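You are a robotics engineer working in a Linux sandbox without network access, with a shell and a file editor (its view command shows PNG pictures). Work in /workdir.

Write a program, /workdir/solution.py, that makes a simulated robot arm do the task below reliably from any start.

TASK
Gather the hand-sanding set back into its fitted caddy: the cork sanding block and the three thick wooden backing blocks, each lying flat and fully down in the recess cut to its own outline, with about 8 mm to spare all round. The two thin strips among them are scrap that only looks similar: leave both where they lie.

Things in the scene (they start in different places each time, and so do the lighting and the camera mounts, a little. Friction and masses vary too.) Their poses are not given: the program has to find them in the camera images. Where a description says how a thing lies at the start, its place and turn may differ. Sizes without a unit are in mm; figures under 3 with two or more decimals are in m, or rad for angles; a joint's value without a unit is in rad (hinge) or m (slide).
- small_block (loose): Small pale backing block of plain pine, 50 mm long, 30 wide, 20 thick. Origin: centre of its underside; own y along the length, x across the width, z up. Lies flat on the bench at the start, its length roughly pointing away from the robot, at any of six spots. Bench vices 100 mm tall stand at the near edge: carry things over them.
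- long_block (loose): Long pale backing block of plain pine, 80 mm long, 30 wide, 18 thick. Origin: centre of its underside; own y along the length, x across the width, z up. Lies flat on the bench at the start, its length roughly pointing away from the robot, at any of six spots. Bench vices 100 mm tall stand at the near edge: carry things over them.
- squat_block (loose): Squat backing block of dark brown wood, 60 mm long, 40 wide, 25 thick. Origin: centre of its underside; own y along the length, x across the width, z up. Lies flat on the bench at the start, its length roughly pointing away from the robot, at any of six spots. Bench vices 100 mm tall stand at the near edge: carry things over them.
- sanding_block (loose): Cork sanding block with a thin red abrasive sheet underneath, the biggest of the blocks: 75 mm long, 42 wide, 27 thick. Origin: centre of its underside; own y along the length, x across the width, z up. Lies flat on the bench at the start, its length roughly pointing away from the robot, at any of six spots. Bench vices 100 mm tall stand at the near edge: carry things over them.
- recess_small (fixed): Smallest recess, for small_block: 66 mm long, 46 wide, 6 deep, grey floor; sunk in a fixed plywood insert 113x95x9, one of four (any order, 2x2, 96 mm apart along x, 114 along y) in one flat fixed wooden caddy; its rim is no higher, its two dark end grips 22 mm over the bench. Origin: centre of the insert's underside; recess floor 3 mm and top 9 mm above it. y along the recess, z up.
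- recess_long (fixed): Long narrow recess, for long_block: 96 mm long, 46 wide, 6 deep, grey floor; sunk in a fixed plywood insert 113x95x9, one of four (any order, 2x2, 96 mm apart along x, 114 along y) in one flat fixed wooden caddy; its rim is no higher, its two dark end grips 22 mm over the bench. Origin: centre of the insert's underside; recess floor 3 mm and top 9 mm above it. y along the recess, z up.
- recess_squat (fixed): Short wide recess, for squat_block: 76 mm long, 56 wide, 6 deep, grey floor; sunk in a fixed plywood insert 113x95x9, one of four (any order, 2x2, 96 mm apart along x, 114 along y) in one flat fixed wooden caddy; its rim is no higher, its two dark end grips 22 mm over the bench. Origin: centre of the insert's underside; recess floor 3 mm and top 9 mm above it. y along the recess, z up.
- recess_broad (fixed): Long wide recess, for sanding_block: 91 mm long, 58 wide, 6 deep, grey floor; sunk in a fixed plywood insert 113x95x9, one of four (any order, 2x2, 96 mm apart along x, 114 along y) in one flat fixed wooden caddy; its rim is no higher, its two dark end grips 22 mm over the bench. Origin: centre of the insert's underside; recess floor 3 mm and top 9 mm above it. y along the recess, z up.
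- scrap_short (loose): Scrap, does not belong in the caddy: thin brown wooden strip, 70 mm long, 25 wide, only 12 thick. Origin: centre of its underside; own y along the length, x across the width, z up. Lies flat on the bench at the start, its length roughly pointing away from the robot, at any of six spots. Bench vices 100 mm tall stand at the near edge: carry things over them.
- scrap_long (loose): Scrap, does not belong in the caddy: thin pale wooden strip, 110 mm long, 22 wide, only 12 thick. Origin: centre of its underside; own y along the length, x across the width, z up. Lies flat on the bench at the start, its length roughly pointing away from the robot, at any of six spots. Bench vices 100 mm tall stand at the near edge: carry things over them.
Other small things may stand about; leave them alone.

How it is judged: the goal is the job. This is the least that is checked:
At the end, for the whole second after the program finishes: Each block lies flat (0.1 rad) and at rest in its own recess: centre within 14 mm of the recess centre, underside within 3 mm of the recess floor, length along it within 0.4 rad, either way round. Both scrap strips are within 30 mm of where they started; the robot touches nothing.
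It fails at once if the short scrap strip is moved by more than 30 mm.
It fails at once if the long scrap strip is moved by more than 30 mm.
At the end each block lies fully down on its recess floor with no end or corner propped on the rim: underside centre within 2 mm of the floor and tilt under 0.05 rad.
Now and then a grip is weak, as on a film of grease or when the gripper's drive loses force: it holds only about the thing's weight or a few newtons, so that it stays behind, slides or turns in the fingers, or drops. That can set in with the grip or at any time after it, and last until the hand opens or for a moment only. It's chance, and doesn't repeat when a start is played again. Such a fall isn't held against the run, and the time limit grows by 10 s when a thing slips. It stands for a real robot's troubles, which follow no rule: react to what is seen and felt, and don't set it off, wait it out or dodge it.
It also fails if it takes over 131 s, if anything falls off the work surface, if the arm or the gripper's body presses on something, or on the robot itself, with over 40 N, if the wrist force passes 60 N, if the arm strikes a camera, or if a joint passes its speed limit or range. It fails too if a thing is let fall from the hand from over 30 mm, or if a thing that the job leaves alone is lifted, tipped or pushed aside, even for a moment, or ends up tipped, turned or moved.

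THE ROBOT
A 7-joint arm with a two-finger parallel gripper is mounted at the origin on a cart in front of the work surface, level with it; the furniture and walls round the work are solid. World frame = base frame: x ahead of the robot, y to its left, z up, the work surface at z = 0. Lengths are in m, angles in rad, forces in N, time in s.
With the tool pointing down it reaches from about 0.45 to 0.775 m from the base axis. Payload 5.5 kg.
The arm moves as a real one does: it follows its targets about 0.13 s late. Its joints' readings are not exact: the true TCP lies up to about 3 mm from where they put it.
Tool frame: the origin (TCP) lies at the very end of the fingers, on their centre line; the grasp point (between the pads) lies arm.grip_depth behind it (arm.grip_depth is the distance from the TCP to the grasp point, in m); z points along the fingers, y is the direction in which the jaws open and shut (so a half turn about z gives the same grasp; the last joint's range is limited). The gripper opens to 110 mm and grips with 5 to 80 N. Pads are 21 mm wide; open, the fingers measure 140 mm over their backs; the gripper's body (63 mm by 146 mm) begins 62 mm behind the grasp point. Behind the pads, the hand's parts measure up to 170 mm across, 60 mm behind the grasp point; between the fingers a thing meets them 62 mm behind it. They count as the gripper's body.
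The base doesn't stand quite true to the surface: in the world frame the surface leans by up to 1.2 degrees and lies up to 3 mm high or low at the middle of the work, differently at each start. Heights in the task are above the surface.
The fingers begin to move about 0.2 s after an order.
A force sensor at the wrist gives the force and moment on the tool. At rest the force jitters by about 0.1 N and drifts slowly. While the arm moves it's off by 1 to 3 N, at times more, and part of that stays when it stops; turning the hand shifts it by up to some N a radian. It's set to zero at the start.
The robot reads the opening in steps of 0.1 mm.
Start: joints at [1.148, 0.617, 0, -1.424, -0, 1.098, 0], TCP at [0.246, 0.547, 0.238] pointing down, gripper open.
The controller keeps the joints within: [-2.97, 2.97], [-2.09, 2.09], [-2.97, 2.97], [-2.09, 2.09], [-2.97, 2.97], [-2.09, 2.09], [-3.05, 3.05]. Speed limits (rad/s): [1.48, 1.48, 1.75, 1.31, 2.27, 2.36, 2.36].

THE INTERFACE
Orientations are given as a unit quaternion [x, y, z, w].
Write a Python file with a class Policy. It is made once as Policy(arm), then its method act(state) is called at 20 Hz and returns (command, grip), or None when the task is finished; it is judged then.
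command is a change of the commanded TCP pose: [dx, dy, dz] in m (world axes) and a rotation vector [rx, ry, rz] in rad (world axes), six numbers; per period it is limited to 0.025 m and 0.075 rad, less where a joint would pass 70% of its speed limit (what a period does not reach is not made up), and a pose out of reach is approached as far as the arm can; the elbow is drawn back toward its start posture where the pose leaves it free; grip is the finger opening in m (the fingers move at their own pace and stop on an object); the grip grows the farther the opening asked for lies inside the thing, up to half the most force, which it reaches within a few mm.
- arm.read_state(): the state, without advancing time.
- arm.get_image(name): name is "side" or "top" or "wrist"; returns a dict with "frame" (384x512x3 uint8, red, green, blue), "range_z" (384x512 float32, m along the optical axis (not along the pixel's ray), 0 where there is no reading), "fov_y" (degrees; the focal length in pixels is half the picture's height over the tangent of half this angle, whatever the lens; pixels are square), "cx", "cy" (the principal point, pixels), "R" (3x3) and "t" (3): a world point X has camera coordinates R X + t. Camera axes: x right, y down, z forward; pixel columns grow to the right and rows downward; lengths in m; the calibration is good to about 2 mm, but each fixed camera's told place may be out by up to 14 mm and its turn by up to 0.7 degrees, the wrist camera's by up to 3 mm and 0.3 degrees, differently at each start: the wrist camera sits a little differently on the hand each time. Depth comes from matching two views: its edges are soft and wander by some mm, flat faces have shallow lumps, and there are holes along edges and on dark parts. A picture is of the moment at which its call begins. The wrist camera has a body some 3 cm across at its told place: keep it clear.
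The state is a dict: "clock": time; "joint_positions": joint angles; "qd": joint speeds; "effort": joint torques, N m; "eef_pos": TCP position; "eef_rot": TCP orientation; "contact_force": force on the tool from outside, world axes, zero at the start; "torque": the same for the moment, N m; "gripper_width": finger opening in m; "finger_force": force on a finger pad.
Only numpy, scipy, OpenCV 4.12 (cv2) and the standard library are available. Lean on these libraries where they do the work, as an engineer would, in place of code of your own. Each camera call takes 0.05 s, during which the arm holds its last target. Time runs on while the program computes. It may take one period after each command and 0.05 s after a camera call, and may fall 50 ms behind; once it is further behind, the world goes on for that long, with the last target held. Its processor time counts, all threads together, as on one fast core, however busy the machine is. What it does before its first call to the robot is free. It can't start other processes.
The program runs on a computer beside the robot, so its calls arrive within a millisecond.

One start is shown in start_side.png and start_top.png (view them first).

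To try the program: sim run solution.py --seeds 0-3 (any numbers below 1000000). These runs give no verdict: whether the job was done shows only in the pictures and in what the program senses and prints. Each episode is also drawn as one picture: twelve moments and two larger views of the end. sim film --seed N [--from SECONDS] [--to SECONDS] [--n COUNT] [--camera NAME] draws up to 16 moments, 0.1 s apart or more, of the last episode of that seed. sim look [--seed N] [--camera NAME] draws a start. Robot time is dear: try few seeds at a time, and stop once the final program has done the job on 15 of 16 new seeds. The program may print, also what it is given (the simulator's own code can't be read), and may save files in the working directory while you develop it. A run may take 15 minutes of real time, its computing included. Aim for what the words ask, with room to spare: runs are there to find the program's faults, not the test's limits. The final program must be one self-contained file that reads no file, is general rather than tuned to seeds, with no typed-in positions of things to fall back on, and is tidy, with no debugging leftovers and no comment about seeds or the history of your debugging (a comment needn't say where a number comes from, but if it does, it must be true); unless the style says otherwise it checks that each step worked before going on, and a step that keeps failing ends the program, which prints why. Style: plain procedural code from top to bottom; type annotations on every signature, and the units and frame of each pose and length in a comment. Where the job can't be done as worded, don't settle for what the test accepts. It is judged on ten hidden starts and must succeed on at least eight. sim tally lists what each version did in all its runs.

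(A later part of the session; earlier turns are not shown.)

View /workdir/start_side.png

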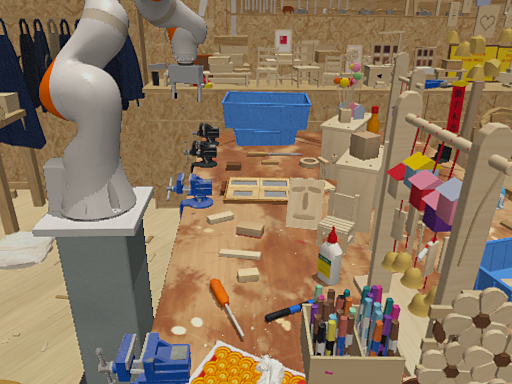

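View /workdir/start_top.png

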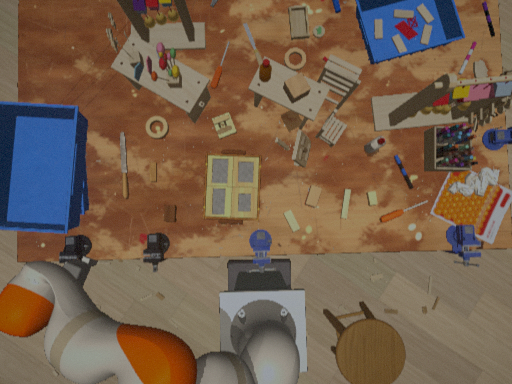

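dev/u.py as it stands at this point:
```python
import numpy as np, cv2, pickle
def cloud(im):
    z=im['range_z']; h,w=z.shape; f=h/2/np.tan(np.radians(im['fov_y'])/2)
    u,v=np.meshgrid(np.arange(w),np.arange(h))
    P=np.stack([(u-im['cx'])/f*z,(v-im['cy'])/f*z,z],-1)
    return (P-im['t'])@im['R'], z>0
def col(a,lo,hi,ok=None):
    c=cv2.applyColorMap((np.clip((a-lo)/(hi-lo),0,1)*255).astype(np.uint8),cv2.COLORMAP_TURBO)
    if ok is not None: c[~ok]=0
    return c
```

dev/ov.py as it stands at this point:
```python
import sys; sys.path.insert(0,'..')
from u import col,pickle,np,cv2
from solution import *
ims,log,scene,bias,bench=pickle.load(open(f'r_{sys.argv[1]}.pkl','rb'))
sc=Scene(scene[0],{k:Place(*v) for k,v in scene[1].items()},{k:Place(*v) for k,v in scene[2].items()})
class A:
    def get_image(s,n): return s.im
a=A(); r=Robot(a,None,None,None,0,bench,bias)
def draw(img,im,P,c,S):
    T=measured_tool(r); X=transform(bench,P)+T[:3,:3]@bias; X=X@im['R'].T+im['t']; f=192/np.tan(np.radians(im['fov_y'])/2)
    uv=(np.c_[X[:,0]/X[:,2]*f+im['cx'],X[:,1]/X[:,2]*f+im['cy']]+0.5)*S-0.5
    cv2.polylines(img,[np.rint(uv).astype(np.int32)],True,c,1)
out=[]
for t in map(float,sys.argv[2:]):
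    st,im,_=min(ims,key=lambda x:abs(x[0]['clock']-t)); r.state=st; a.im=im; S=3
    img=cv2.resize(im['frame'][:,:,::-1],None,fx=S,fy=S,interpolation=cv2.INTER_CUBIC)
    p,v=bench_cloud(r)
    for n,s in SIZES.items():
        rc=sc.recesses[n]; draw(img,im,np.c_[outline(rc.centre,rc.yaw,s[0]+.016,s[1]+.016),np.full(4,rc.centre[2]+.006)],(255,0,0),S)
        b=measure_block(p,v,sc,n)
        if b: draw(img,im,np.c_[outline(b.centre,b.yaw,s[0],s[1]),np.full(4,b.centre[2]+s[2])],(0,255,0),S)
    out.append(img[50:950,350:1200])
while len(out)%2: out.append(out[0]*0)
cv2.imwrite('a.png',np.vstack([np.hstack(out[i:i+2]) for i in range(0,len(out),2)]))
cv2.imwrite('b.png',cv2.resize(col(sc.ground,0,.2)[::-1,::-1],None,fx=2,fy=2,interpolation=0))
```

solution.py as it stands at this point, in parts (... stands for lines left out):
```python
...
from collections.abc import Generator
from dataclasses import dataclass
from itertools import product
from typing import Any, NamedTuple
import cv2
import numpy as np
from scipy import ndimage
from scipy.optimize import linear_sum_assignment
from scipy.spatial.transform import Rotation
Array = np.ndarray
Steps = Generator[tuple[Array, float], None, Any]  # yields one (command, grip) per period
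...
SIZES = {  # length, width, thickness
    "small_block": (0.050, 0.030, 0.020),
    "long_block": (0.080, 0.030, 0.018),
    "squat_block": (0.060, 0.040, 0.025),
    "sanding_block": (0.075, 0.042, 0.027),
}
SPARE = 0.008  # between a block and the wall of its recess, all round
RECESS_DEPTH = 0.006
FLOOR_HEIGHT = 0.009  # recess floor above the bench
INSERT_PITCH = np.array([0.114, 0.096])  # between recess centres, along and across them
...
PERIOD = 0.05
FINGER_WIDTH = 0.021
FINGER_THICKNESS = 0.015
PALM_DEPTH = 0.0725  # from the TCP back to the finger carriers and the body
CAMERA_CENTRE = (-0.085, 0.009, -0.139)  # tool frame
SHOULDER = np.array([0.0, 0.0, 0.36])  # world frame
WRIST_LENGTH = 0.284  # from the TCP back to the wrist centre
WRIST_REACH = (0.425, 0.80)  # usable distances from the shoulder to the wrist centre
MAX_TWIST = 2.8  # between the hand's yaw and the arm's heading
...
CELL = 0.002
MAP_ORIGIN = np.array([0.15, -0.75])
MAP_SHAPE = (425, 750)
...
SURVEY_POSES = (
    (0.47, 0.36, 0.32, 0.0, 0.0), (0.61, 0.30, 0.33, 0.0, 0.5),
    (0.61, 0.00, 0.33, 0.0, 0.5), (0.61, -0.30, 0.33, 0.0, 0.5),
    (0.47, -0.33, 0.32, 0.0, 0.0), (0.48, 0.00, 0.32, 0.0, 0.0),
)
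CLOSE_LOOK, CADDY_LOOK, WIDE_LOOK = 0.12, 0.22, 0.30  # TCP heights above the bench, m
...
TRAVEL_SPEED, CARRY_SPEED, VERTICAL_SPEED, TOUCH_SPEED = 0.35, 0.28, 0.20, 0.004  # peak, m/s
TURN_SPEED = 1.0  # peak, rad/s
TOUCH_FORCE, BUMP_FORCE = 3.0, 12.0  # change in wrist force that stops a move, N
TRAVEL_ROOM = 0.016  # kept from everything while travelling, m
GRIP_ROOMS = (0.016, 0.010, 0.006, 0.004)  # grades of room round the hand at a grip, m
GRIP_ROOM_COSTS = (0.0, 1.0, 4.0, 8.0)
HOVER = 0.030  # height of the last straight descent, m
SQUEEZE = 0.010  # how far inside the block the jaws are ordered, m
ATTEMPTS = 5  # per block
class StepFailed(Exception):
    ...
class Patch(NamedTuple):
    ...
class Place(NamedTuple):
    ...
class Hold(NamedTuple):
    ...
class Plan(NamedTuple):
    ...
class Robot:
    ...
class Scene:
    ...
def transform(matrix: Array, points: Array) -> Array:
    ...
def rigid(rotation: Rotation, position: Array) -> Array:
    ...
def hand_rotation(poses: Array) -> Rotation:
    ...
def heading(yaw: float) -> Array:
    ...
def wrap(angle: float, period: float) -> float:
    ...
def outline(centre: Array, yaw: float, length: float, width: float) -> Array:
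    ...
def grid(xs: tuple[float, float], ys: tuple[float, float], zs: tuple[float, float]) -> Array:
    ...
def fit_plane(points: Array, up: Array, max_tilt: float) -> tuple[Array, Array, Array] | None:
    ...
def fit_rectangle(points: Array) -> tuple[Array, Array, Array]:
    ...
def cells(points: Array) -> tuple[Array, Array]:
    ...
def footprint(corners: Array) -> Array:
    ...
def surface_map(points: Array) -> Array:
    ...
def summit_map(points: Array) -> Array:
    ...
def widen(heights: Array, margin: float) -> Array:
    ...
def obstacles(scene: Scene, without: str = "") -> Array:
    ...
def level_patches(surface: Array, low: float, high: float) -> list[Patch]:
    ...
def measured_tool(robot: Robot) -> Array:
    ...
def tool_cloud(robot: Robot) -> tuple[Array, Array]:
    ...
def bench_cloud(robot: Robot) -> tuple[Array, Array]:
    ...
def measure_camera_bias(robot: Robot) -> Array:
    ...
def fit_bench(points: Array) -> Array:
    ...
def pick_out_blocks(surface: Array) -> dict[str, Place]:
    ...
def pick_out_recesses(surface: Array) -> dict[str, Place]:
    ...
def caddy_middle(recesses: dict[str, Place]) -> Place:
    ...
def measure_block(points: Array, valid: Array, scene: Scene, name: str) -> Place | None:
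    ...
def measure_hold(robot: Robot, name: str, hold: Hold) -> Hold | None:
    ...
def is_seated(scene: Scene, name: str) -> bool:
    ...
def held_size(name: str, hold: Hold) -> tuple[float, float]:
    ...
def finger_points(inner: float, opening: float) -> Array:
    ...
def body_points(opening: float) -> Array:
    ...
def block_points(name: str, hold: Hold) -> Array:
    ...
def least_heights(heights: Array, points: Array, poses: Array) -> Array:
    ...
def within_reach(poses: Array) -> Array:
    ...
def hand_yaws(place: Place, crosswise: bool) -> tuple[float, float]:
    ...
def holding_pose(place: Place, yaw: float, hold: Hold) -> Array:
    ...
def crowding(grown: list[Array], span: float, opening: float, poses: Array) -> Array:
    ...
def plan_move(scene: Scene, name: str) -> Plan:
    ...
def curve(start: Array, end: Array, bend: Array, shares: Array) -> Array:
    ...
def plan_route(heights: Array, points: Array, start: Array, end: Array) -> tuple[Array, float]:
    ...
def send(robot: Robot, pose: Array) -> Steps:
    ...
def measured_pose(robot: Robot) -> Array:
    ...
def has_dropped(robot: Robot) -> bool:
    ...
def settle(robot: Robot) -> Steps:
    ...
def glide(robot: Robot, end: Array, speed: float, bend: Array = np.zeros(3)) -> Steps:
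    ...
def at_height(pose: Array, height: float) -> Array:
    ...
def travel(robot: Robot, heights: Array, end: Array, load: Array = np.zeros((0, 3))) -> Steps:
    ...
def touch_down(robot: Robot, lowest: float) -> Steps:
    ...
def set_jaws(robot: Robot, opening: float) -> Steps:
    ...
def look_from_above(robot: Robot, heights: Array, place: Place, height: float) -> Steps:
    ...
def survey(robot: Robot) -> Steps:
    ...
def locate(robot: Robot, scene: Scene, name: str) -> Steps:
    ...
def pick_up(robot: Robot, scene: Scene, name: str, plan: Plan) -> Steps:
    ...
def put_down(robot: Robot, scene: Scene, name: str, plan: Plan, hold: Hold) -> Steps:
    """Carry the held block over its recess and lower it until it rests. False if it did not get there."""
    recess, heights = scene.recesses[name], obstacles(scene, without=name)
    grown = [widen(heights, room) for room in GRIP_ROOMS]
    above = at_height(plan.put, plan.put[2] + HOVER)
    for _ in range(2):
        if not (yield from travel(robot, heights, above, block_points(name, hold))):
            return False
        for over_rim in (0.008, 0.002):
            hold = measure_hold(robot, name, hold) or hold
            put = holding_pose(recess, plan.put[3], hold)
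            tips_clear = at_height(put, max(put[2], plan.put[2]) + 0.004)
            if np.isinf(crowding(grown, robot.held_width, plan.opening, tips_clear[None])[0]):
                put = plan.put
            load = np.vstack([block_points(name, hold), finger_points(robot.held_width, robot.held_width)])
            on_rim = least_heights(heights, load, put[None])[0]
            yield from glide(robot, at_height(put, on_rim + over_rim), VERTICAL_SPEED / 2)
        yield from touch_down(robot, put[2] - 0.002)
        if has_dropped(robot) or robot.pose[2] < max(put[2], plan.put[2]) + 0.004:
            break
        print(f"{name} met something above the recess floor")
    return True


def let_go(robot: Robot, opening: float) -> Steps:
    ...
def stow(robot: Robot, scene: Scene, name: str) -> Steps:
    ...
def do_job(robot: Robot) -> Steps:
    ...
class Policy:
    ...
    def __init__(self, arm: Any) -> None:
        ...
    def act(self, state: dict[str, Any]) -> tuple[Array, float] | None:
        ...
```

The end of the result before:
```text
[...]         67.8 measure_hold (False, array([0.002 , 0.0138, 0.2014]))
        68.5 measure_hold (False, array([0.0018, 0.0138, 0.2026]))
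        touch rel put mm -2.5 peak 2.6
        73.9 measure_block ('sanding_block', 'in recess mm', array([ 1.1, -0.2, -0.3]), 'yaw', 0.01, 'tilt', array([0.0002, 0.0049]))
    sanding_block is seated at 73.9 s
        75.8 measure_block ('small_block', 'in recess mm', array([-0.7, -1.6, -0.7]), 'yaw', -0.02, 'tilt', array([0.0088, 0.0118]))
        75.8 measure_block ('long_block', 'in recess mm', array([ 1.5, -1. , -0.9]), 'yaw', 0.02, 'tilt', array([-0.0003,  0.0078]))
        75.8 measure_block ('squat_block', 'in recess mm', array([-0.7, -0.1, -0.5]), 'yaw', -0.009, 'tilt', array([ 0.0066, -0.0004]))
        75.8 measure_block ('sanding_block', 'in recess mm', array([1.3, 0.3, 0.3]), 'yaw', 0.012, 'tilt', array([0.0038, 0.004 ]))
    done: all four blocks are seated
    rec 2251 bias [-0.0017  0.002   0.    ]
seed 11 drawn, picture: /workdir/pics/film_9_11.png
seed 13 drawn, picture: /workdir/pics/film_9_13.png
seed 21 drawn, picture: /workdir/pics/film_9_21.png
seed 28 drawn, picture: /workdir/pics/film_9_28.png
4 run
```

```bash
cd /workdir; sed -i 's/touch_down(robot, put\[2\] - 0.002)/touch_down(robot, put[2] - 0.003)/' solution.py; sed -i 's/-lowest-0.002/-lowest-0.003/' dev/wrap.txt
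cat > dev/drop.txt <<'E'

_pd=put_down; _dropped=set()
def put_down(robot, scene, name, plan, hold):
    g=_pd(robot, scene, name, plan, hold)
    rng=np.random.default_rng(_P.id+len(name)+len(_dropped)); dist=rng.uniform(0.03,0.16); n=0
    first=name not in _dropped; _dropped.add(name)
    while True:
        try: c,o=next(g)
        except StopIteration as e: return e.value
        if first and (n or np.linalg.norm(robot.state['eef_pos'][:2]-plan.put[:2])<dist):
            if n==0: print('    DROP', round(robot.state['clock'],2), robot.state['eef_pos'])
            n+=1
            if n<5: o=robot.held_width+0.002
        yield c,o
E
cat > dev/god.sh <<'E'
cd /workdir; cat solution.py dev/wrap.txt dev/drop.txt > dev/drop_test.py; sim run dev/drop_test.py --seeds $1 | grep -v 'measure_hold (F'
E
bash dev/god.sh 10,19
```

```text
seed 10: ran (70.04 s, 0.39 s of it while the program computed)
  peaks (forces smoothed over 0.04 s; joint_speed as a share of its limit): {'wrist_N': 15.17, 'joint_speed': 0.51}
  printed:
        16.8 measure_block ('long_block', array([ 0.5067, -0.4292,  0.0009]), -0.16, array([-0.0001,  0.0034]))
        16.8 plan_move ('long_block', 0.1, (False, array([0.   , 0.008, 0.   ])), 0.046, -0.16, -0.16)
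        DROP 22.19 [ 0.5552 -0.0735  0.0506]
        WEAK 22.44 [ 0.5791 -0.0348  0.0505]
    long_block did not get to its recess
        24.4 measure_block ('long_block', 'in recess mm', array([-16.5, -21.4,   6. ]), 'yaw', 0.067, 'tilt', array([0.0003, 0.0041]))
        24.4 plan_move ('long_block', 0.2, (False, array([0.   , 0.008, 0.   ])), 0.046, -0.09, -0.16)
        touch rel put mm 0.2 peak 13.8
        32.7 measure_block ('long_block', 'in recess mm', array([-0.1,  0.5, -0. ]), 'yaw', 0.007, 'tilt', array([-0.0003, -0.0025]))
    long_block is seated at 32.7 s
        33.9 measure_block ('sanding_block', array([ 0.5122, -0.1936,  0.0013]), -0.16, array([-0.0007, -0.0034]))
        33.9 plan_move ('sanding_block', 0.1, (False, array([0.   , 0.011, 0.   ])), 0.058, -0.16, -0.16)
        DROP 38.54 [0.589  0.0128 0.0545]
        WEAK 38.79 [0.6073 0.0635 0.0547]
    sanding_block did not get to its recess
        40.6 measure_block ('sanding_block', 'in recess mm', array([-1.6, -4.6,  0.8]), 'yaw', -0.069, 'tilt', array([0.0002, 0.0007]))
    sanding_block is seated at 40.6 s
        43.3 measure_block ('squat_block', array([ 0.3477, -0.3878,  0.0003]), -0.26, array([ 0.0008, -0.0007]))
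        43.3 plan_move ('squat_block', 0.1, (False, array([0.   , 0.009, 0.   ])), 0.056, -0.26, -0.16)
        DROP 48.54 [0.4833 0.04   0.0494]
        WEAK 48.79 [0.4958 0.0805 0.0502]
    squat_block did not get to its recess
        50.8 measure_block ('squat_block', 'in recess mm', array([-3. , -6.9, -0.5]), 'yaw', -0.019, 'tilt', array([ 0.0031, -0.0021]))
    squat_block is seated at 50.8 s
        52.2 measure_block ('small_block', array([0.4776, 0.3512, 0.    ]), -0.35, array([0.0018, 0.007 ]))
        52.2 plan_move ('small_block', 0.4, (False, array([0.   , 0.008, 0.   ])), 0.046, -0.35, -0.16)
        DROP 56.94 [0.488  0.0963 0.0605]
        WEAK 57.19 [0.4896 0.0451 0.0601]
    small_block did not get to its recess
        59.1 measure_block ('small_block', 'in recess mm', array([ -3.8, -26.9,   5.5]), 'yaw', -0.016, 'tilt', array([0.0032, 0.0035]))
        59.1 plan_move ('small_block', 0.1, (False, array([0.   , 0.008, 0.   ])), 0.046, -0.17, -0.16)
        touch rel put mm -0.4 peak 19.0
        67.6 measure_block ('small_block', 'in recess mm', array([-0.6,  0.4, -0.5]), 'yaw', 0.014, 'tilt', array([ 0.0013, -0.0004]))
    small_block is seated at 67.6 s
        68.7 measure_block ('small_block', 'in recess mm', array([-1. ,  1.3, -0.6]), 'yaw', -0.063, 'tilt', array([ 0.0104, -0.0035]))
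        68.7 measure_block ('long_block', 'in recess mm', array([-0.6,  0.8, -0.6]), 'yaw', 0.004, 'tilt', array([ 0.0035, -0.0084]))
        68.7 measure_block ('squat_block', 'in recess mm', array([-3.2, -6.4, -0.4]), 'yaw', 0.04, 'tilt', array([ 0.0044, -0.0049]))
        68.7 measure_block ('sanding_block', 'in recess mm', array([-2.6, -4.4,  0.3]), 'yaw', -0.029, 'tilt', array([ 0.0024, -0.0051]))
    done: all four blocks are seated
    rec 2068 bias [0.0017 0.0023 0.    ]
seed 19: ran (104.44 s, 0.49 s of it while the program computed)
  peaks (forces smoothed over 0.04 s; joint_speed as a share of its limit): {'wrist_N': 7.78, 'joint_speed': 0.68}
  printed:
        16.1 measure_block ('long_block', array([ 0.4618, -0.12  , -0.0006]), 0.05, array([0.001 , 0.0005]))
        16.1 plan_move ('long_block', 0.2, (False, array([0.   , 0.008, 0.   ])), 0.046, 0.05, -0.2)
        DROP 21.54 [0.5789 0.0532 0.0497]
        WEAK 21.79 [0.585  0.0926 0.0513]
        22.6 measure_hold None
        22.9 measure_hold None
        touch rel put mm 26.7 peak 0.1
        24.8 measure_block ('long_block', 'in recess mm', array([ 1.8,  0.5, -0.8]), 'yaw', -0.016, 'tilt', array([-0.0006, -0.0004]))
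    long_block is seated at 24.8 s
        27.2 measure_block ('sanding_block', array([0.4708, 0.3798, 0.0003]), 0.37, array([ 0.0019, -0.0011]))
        27.2 plan_move ('sanding_block', 0.5, (False, array([0.   , 0.011, 0.   ])), 0.058, 0.37, -0.2)
        WEAK 29.84 [0.4705 0.3795 0.033 ]
        DROP 31.94 [0.6251 0.1761 0.0592]
    sanding_block did not get to its recess
        34.8 measure_block ('sanding_block', array([0.6745, 0.1775, 0.0007]), -0.42, array([ 0.0056, -0.0045]))
        36.3 measure_block ('sanding_block', array([0.6719, 0.1758, 0.0008]), -0.19, array([0.0007, 0.0035]))
        36.3 plan_move ('sanding_block', 6.2, (True, array([ 0.    ,  0.0131, -0.2   ])), 0.091, 1.38, 1.37)
        WEAK 43.84 [0.6716 0.1756 0.0202]
        44.3 measure_hold (True, array([-0.0005,  0.013 , -0.1885]))
        45.6 measure_hold (True, array([-0.0004,  0.013 , -0.1849]))
        46.1 measure_hold (True, array([-0.0004,  0.013 , -0.1876]))
        touch rel put mm 0.2 peak 3.8
        53.7 measure_block ('sanding_block', 'in recess mm', array([ 1.2, -0.3,  0.3]), 'yaw', 0.001, 'tilt', array([-0.    ,  0.0004]))
    sanding_block is seated at 53.7 s
        56.0 measure_block ('squat_block', array([ 0.5991, -0.2804, -0.    ]), 0.26, array([ 0.0017, -0.0015]))
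        56.0 plan_move ('squat_block', 1.4, (False, array([0.   , 0.009, 0.   ])), 0.056, 0.26, -0.2)
        DROP 61.29 [ 0.5494 -0.0631  0.0504]
        WEAK 61.54 [ 0.5585 -0.0172  0.0511]
    squat_block did not get to its recess
        64.2 measure_block ('squat_block', 'in recess mm', array([-4.1, -0.5, -0.9]), 'yaw', 0.087, 'tilt', array([ 0.0002, -0.0027]))
    squat_block is seated at 64.2 s
        66.5 measure_block ('small_block', array([ 0.4952,  0.4633, -0.0003]), 0.17, array([0.0039, 0.0013]))
        66.5 plan_move ('small_block', 5.3, (False, array([0.    , 0.0121, 0.4   ])), 0.046, 0.17, -0.2)
        DROP 71.99 [0.6344 0.1    0.0702]
        WEAK 72.24 [0.654  0.0489 0.0699]
    small_block did not get to its recess
        75.6 measure_block ('small_block', array([0.6599, 0.0379, 0.0149]), 0.0, array([-0.0021,  0.0006]))
        75.6 plan_move ('small_block', 8.5, (True, array([-0.0072,  0.0101, -0.2   ])), 0.066, 1.57, 1.37)
        83.3 measure_hold (True, array([-0.0119,  0.0095, -0.1764]))
        84.4 measure_hold (True, array([-0.0117,  0.0095, -0.173 ]))
        85.1 measure_hold (True, array([-0.0537,  0.0386, -0.1756]))
        touch rel put mm -0.9 peak 9.0
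        101.3 measure_block ('small_block', 'in recess mm', array([ 0.7,  2.1, -0.5]), 'yaw', -0.12, 'tilt', array([0.0099, 0.0005]))
    small_block is seated at 101.3 s
        103.0 measure_block ('small_block', 'in recess mm', array([-0.7,  2.5, -0.3]), 'yaw', -0.137, 'tilt', array([ 0.0047, -0.0081]))
        103.0 measure_block ('long_block', 'in recess mm', array([ 1.9,  0.9, -0.8]), 'yaw', -0.056, 'tilt', array([-0.0025,  0.0058]))
        103.0 measure_block ('squat_block', 'in recess mm', array([-4.7,  0.1, -0.7]), 'yaw', 0.086, 'tilt', array([-0.0023,  0.0087]))
        103.0 measure_block ('sanding_block', 'in recess mm', array([-0.3, -1.2,  0.3]), 'yaw', -0.016, 'tilt', array([ 0.0007, -0.0051]))
    done: all four blocks are seated
    rec 3718 bias [0.0002 0.0022 0.    ]
seed 10 drawn, picture: /workdir/pics/film_11_10.png
seed 19 drawn, picture: /workdir/pics/film_11_19.png
2 run
```

```bash
cd /workdir/dev; sed -i 's/img\[50:950,350:1200\]/cv2.resize(img,None,fx=.6,fy=.6,interpolation=cv2.INTER_AREA)/' ov.py; python3 ov.py 3718 34.8 66.5 75.6 83.3 85.1 103
```

View /workdir/dev/a.png

View /workdir/dev/b.png

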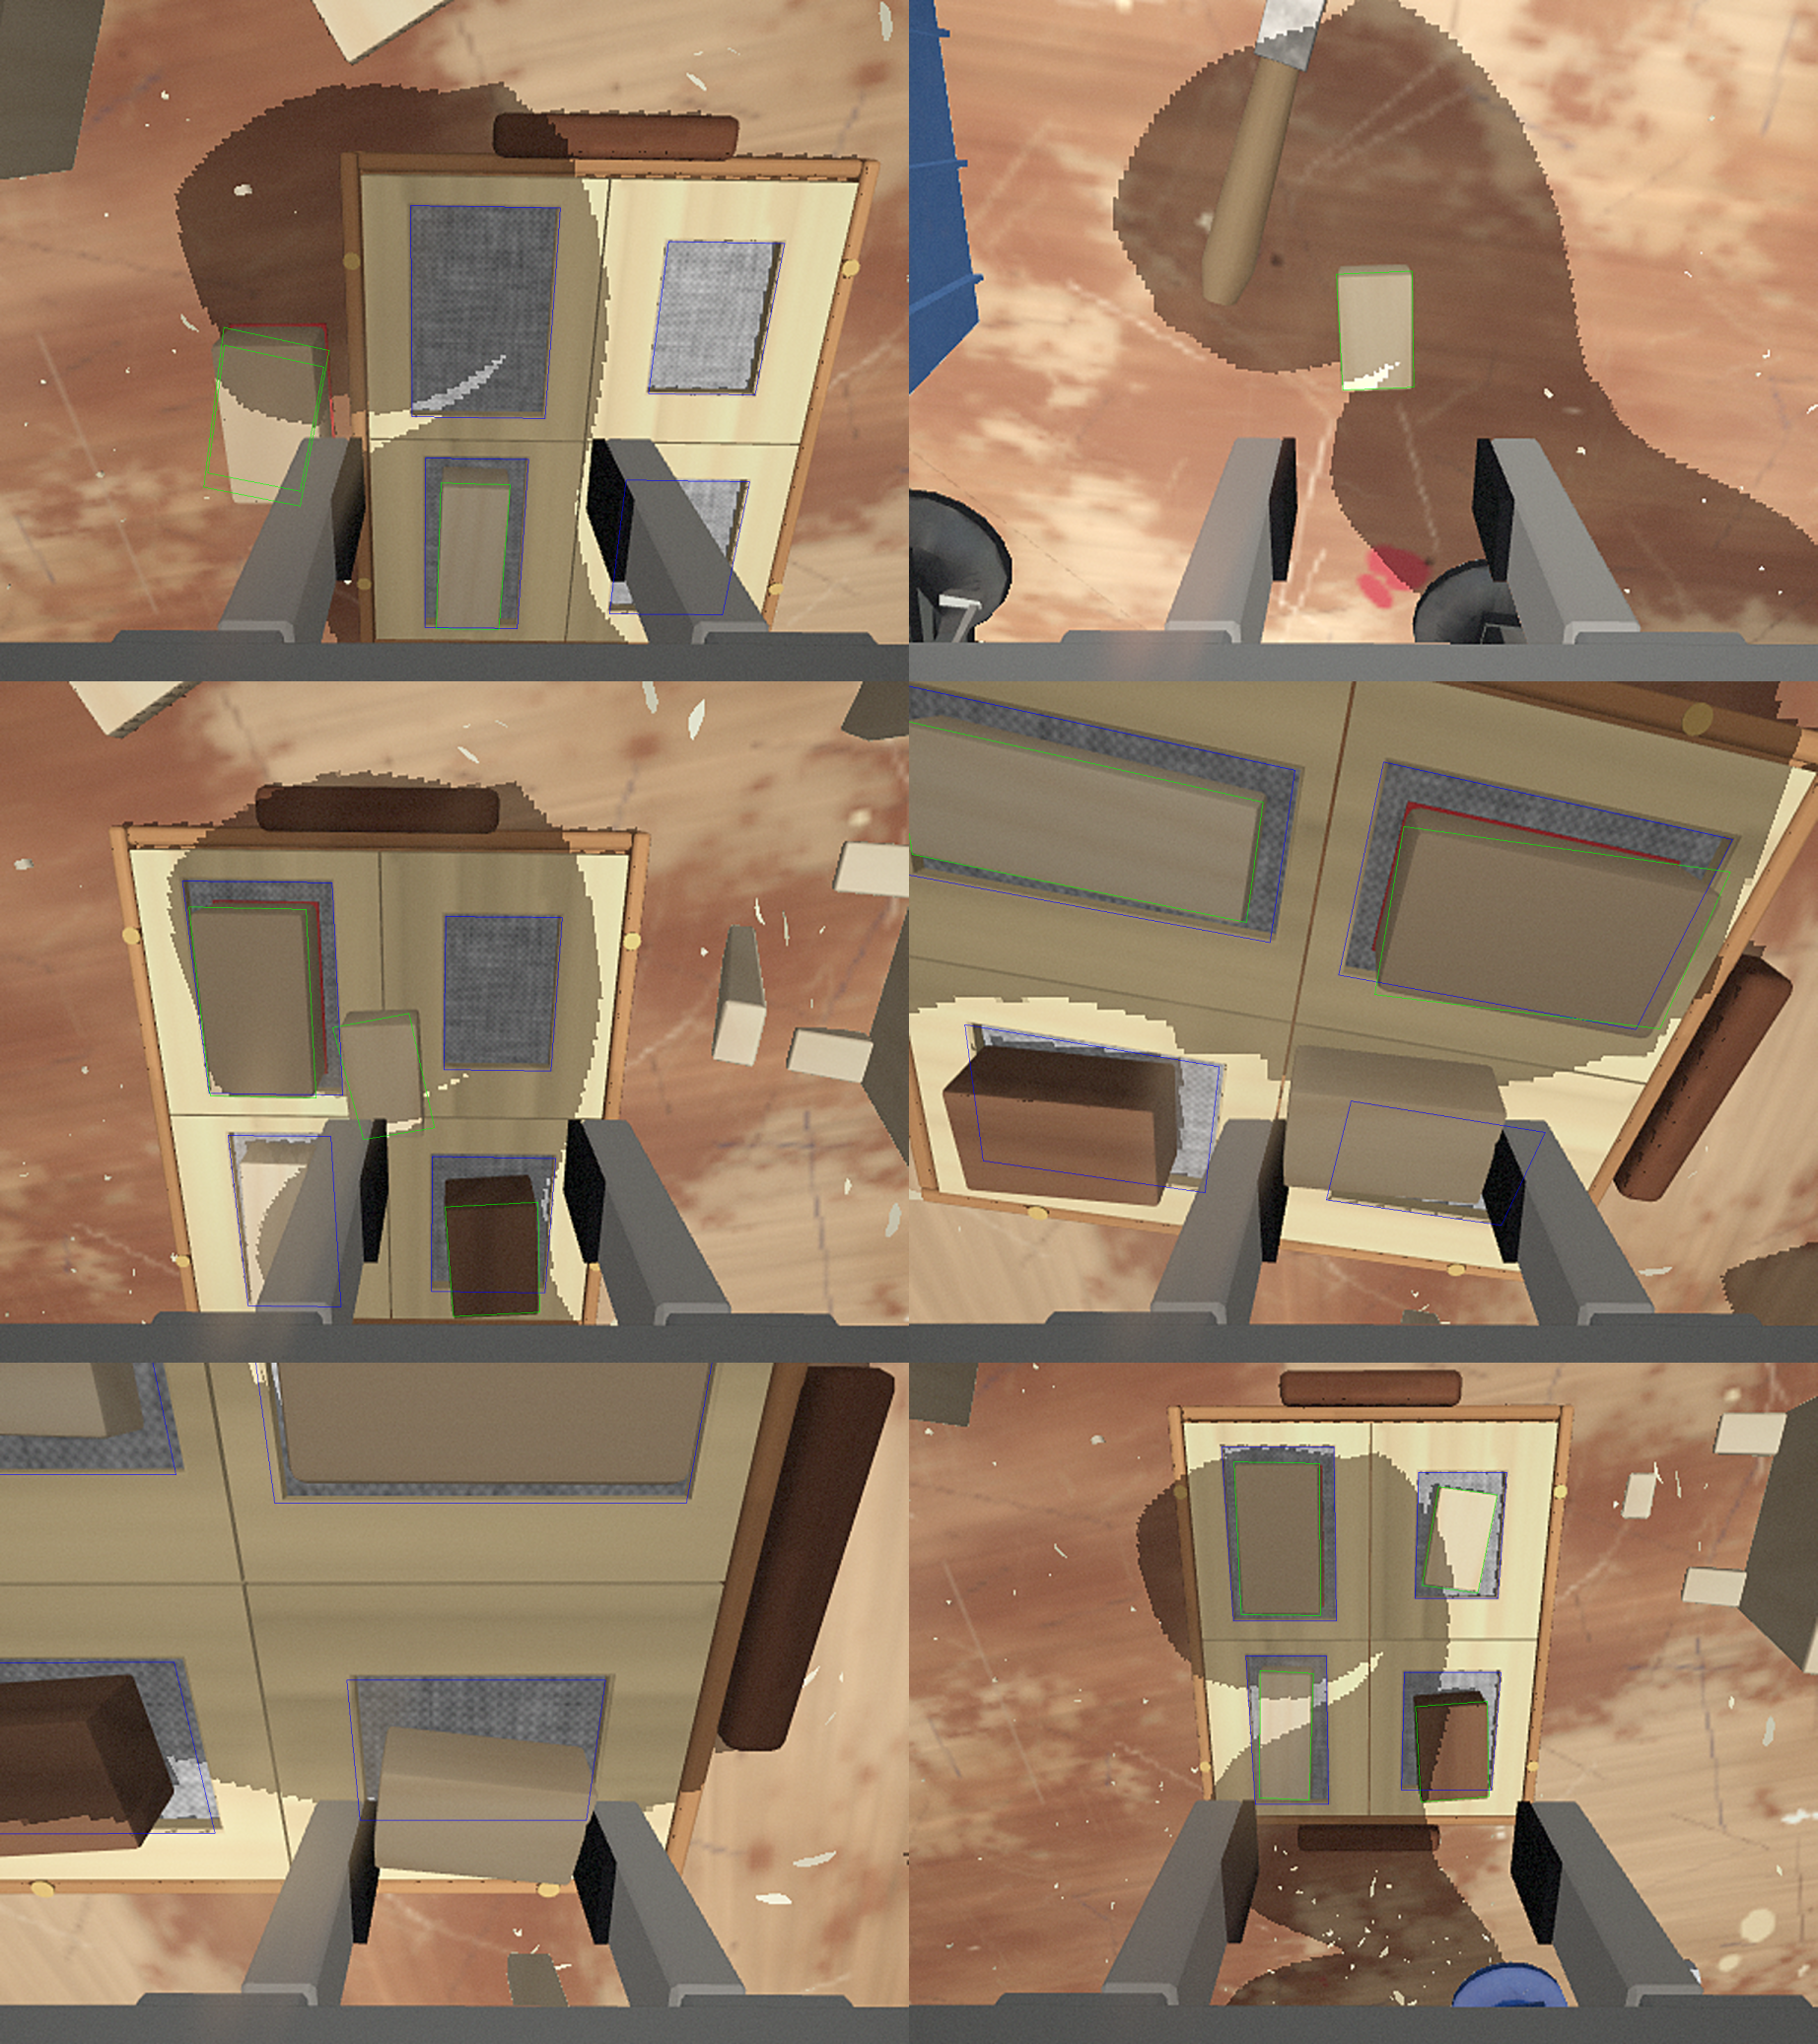

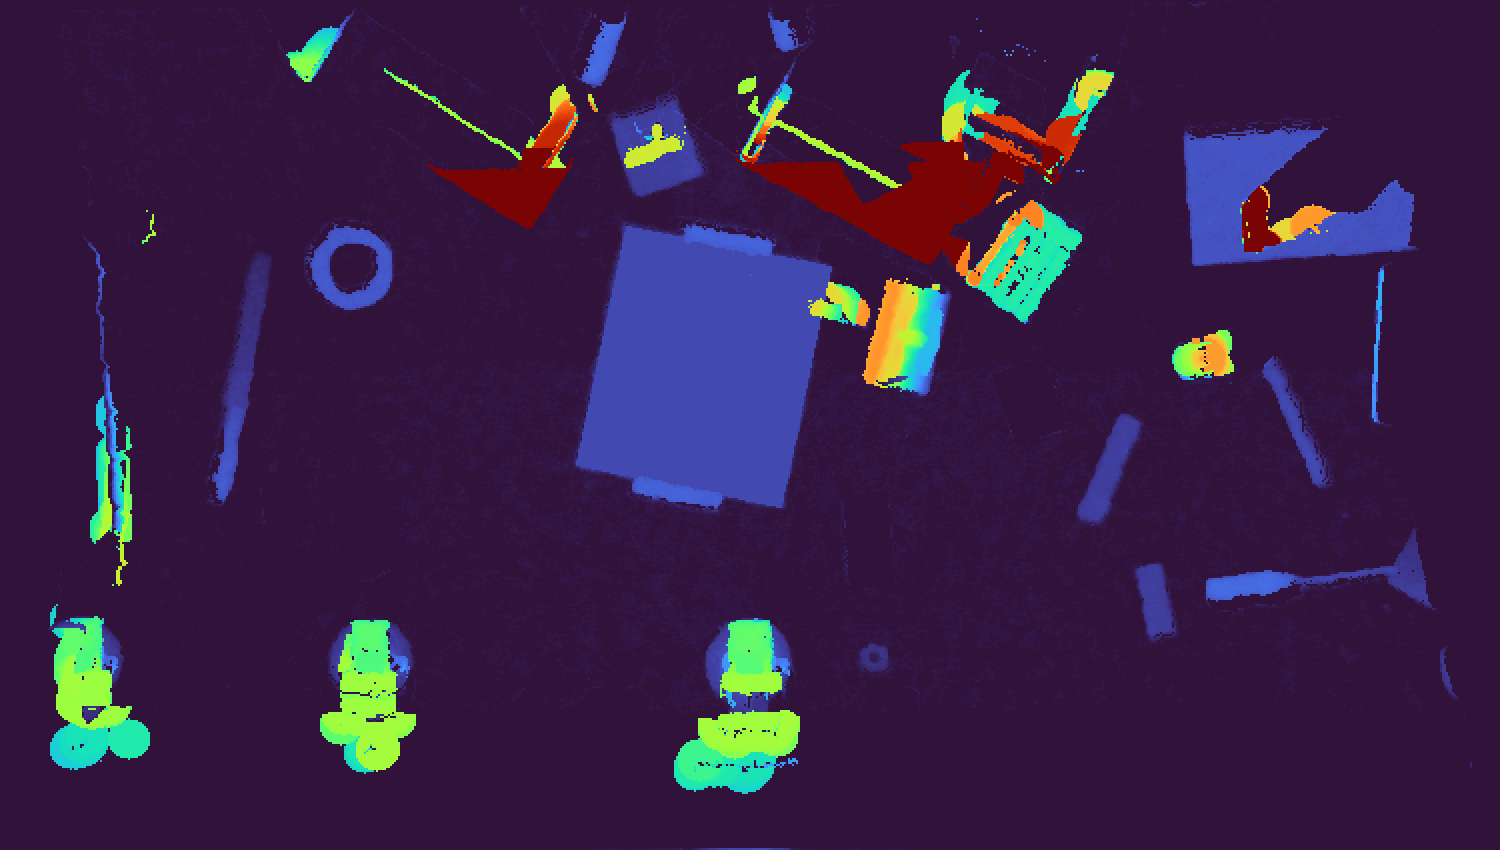

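```bash
cd /workdir/dev; cat > t2.py <<'E'
import sys,glob; sys.path.insert(0,'..')
from u import col,pickle,np,cv2,cloud
import solution as S
from solution import *
np.set_printoptions(precision=3, suppress=True, linewidth=200)
class A:
    def get_image(s,n): return s.im
pca=S.fit_rectangle
def mar(points):
    mean = points.mean(axis=0)
    plane = np.linalg.eigh(np.cov(points.T))[1].T[[2, 1]]
    angle=wrap(np.radians(cv2.minAreaRect(((points-mean)@plane.T*1000).astype(np.float32))[2]),np.pi/2)
    axes=np.array([[np.cos(angle),np.sin(angle)],[-np.sin(angle),np.cos(angle)]])@plane
    low, high = np.percentile((points - mean) @ axes.T, [3, 97], axis=0)
    return mean + (low + high) / 2 @ axes, axes[0], (high - low) / 0.94
E_=[]
for id in (1709,4664,797,2251,1978,3718):
    ims,log,scene,bias,bench=pickle.load(open(f'r_{id}.pkl','rb'))
    sc=Scene(scene[0],{k:Place(*v) for k,v in scene[1].items()},{k:Place(*v) for k,v in scene[2].items()})
    a=A(); r=Robot(a,None,None,None,0,bench,bias)
    G=sc.ground; x0,x1=cells(np.array([[0.6,-0.48],[0.72,-0.33]]))[0]; y0,y1=cells(np.array([[0.6,-0.48],[0.72,-0.33]]))[1]
    hs=[]
    for st,im,_ in ims:
        W,ok=cloud(im); P=transform(np.linalg.inv(bench),W[ok]); m=(P[:,0]>.62)&(P[:,0]<.72)&(P[:,1]>-.48)&(P[:,1]<-.33)&(P[:,2]<st['eef_pos'][2]+0.1)&(np.linalg.norm(P-st['eef_pos'],axis=1)>0.07)
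        if m.sum() and P[m,2].max()>.1 and P[m,2].max()<.22: hs.append(P[m,2].max())
    print(id,'bottle map',G[x0:x1,y0:y1].max(),np.array(hs))
    for st,im,_ in ims[7:]:
        if st['finger_force']>1: continue
        r.state=st;a.im=im;p,v=bench_cloud(r)
        for n in SIZES:
            S.fit_rectangle=pca; b=measure_block(p,v,sc,n); S.fit_rectangle=mar; c=measure_block(p,v,sc,n)
            if b and c and np.linalg.norm(b.centre-sc.recesses[n].centre)<.005 and id!=3718: E_.append([wrap(x.yaw-sc.recesses[n].yaw,np.pi) for x in (b,c)])
            if b and c and id==3718 and round(st['clock'],1) in (34.8,36.3,75.6): print(st['clock'],n,wrap(b.yaw,np.pi),wrap(c.yaw,np.pi))
E_=np.array(E_); print(len(E_),E_.std(0),abs(E_).max(0))
ims=pickle.load(open('r_797.pkl','rb'))[0]
o=[]
for t in (6.5,8,56.9):
    st,im,_=min(ims,key=lambda x:abs(x[0]['clock']-t)); W,ok=cloud(im); o.append(np.hstack([im['frame'][:,:,::-1],col(W[...,2],0,.2,ok)]))
cv2.imwrite('a.png',np.vstack(o))
E
python3 t2.py
```

View /workdir/dev/a.png

```text
1709 bottle map 0.14416641 [0.145]
4664 bottle map 0.14340688 [0.146]
797 bottle map 0.14423129 [0.146 0.207]
2251 bottle map 0.14409411 [0.17]
1978 bottle map 0.14514354 [0.146]
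3718 bottle map 0.14307004 [0.185 0.109]
34.8417 long_block -0.22272445550803788 -0.2416237249660771
34.8417 squat_block -0.4227294251442748 -0.2060980913885988
34.8417 sanding_block -0.4227294251442748 -0.2060980913885988
36.3417 long_block -0.11439378252592114 -0.22489370510107243
36.3417 sanding_block -0.18842021861898317 -0.20594387695419947
75.6417 small_block 0.0004202770279877477 -0.16181344509249307
75.6417 squat_block -0.1283455640996296 -0.10290459613194258
75.6417 sanding_block -0.21465889559323337 -0.21028225858884575
51 [0.018 0.016] [0.064 0.043]
```

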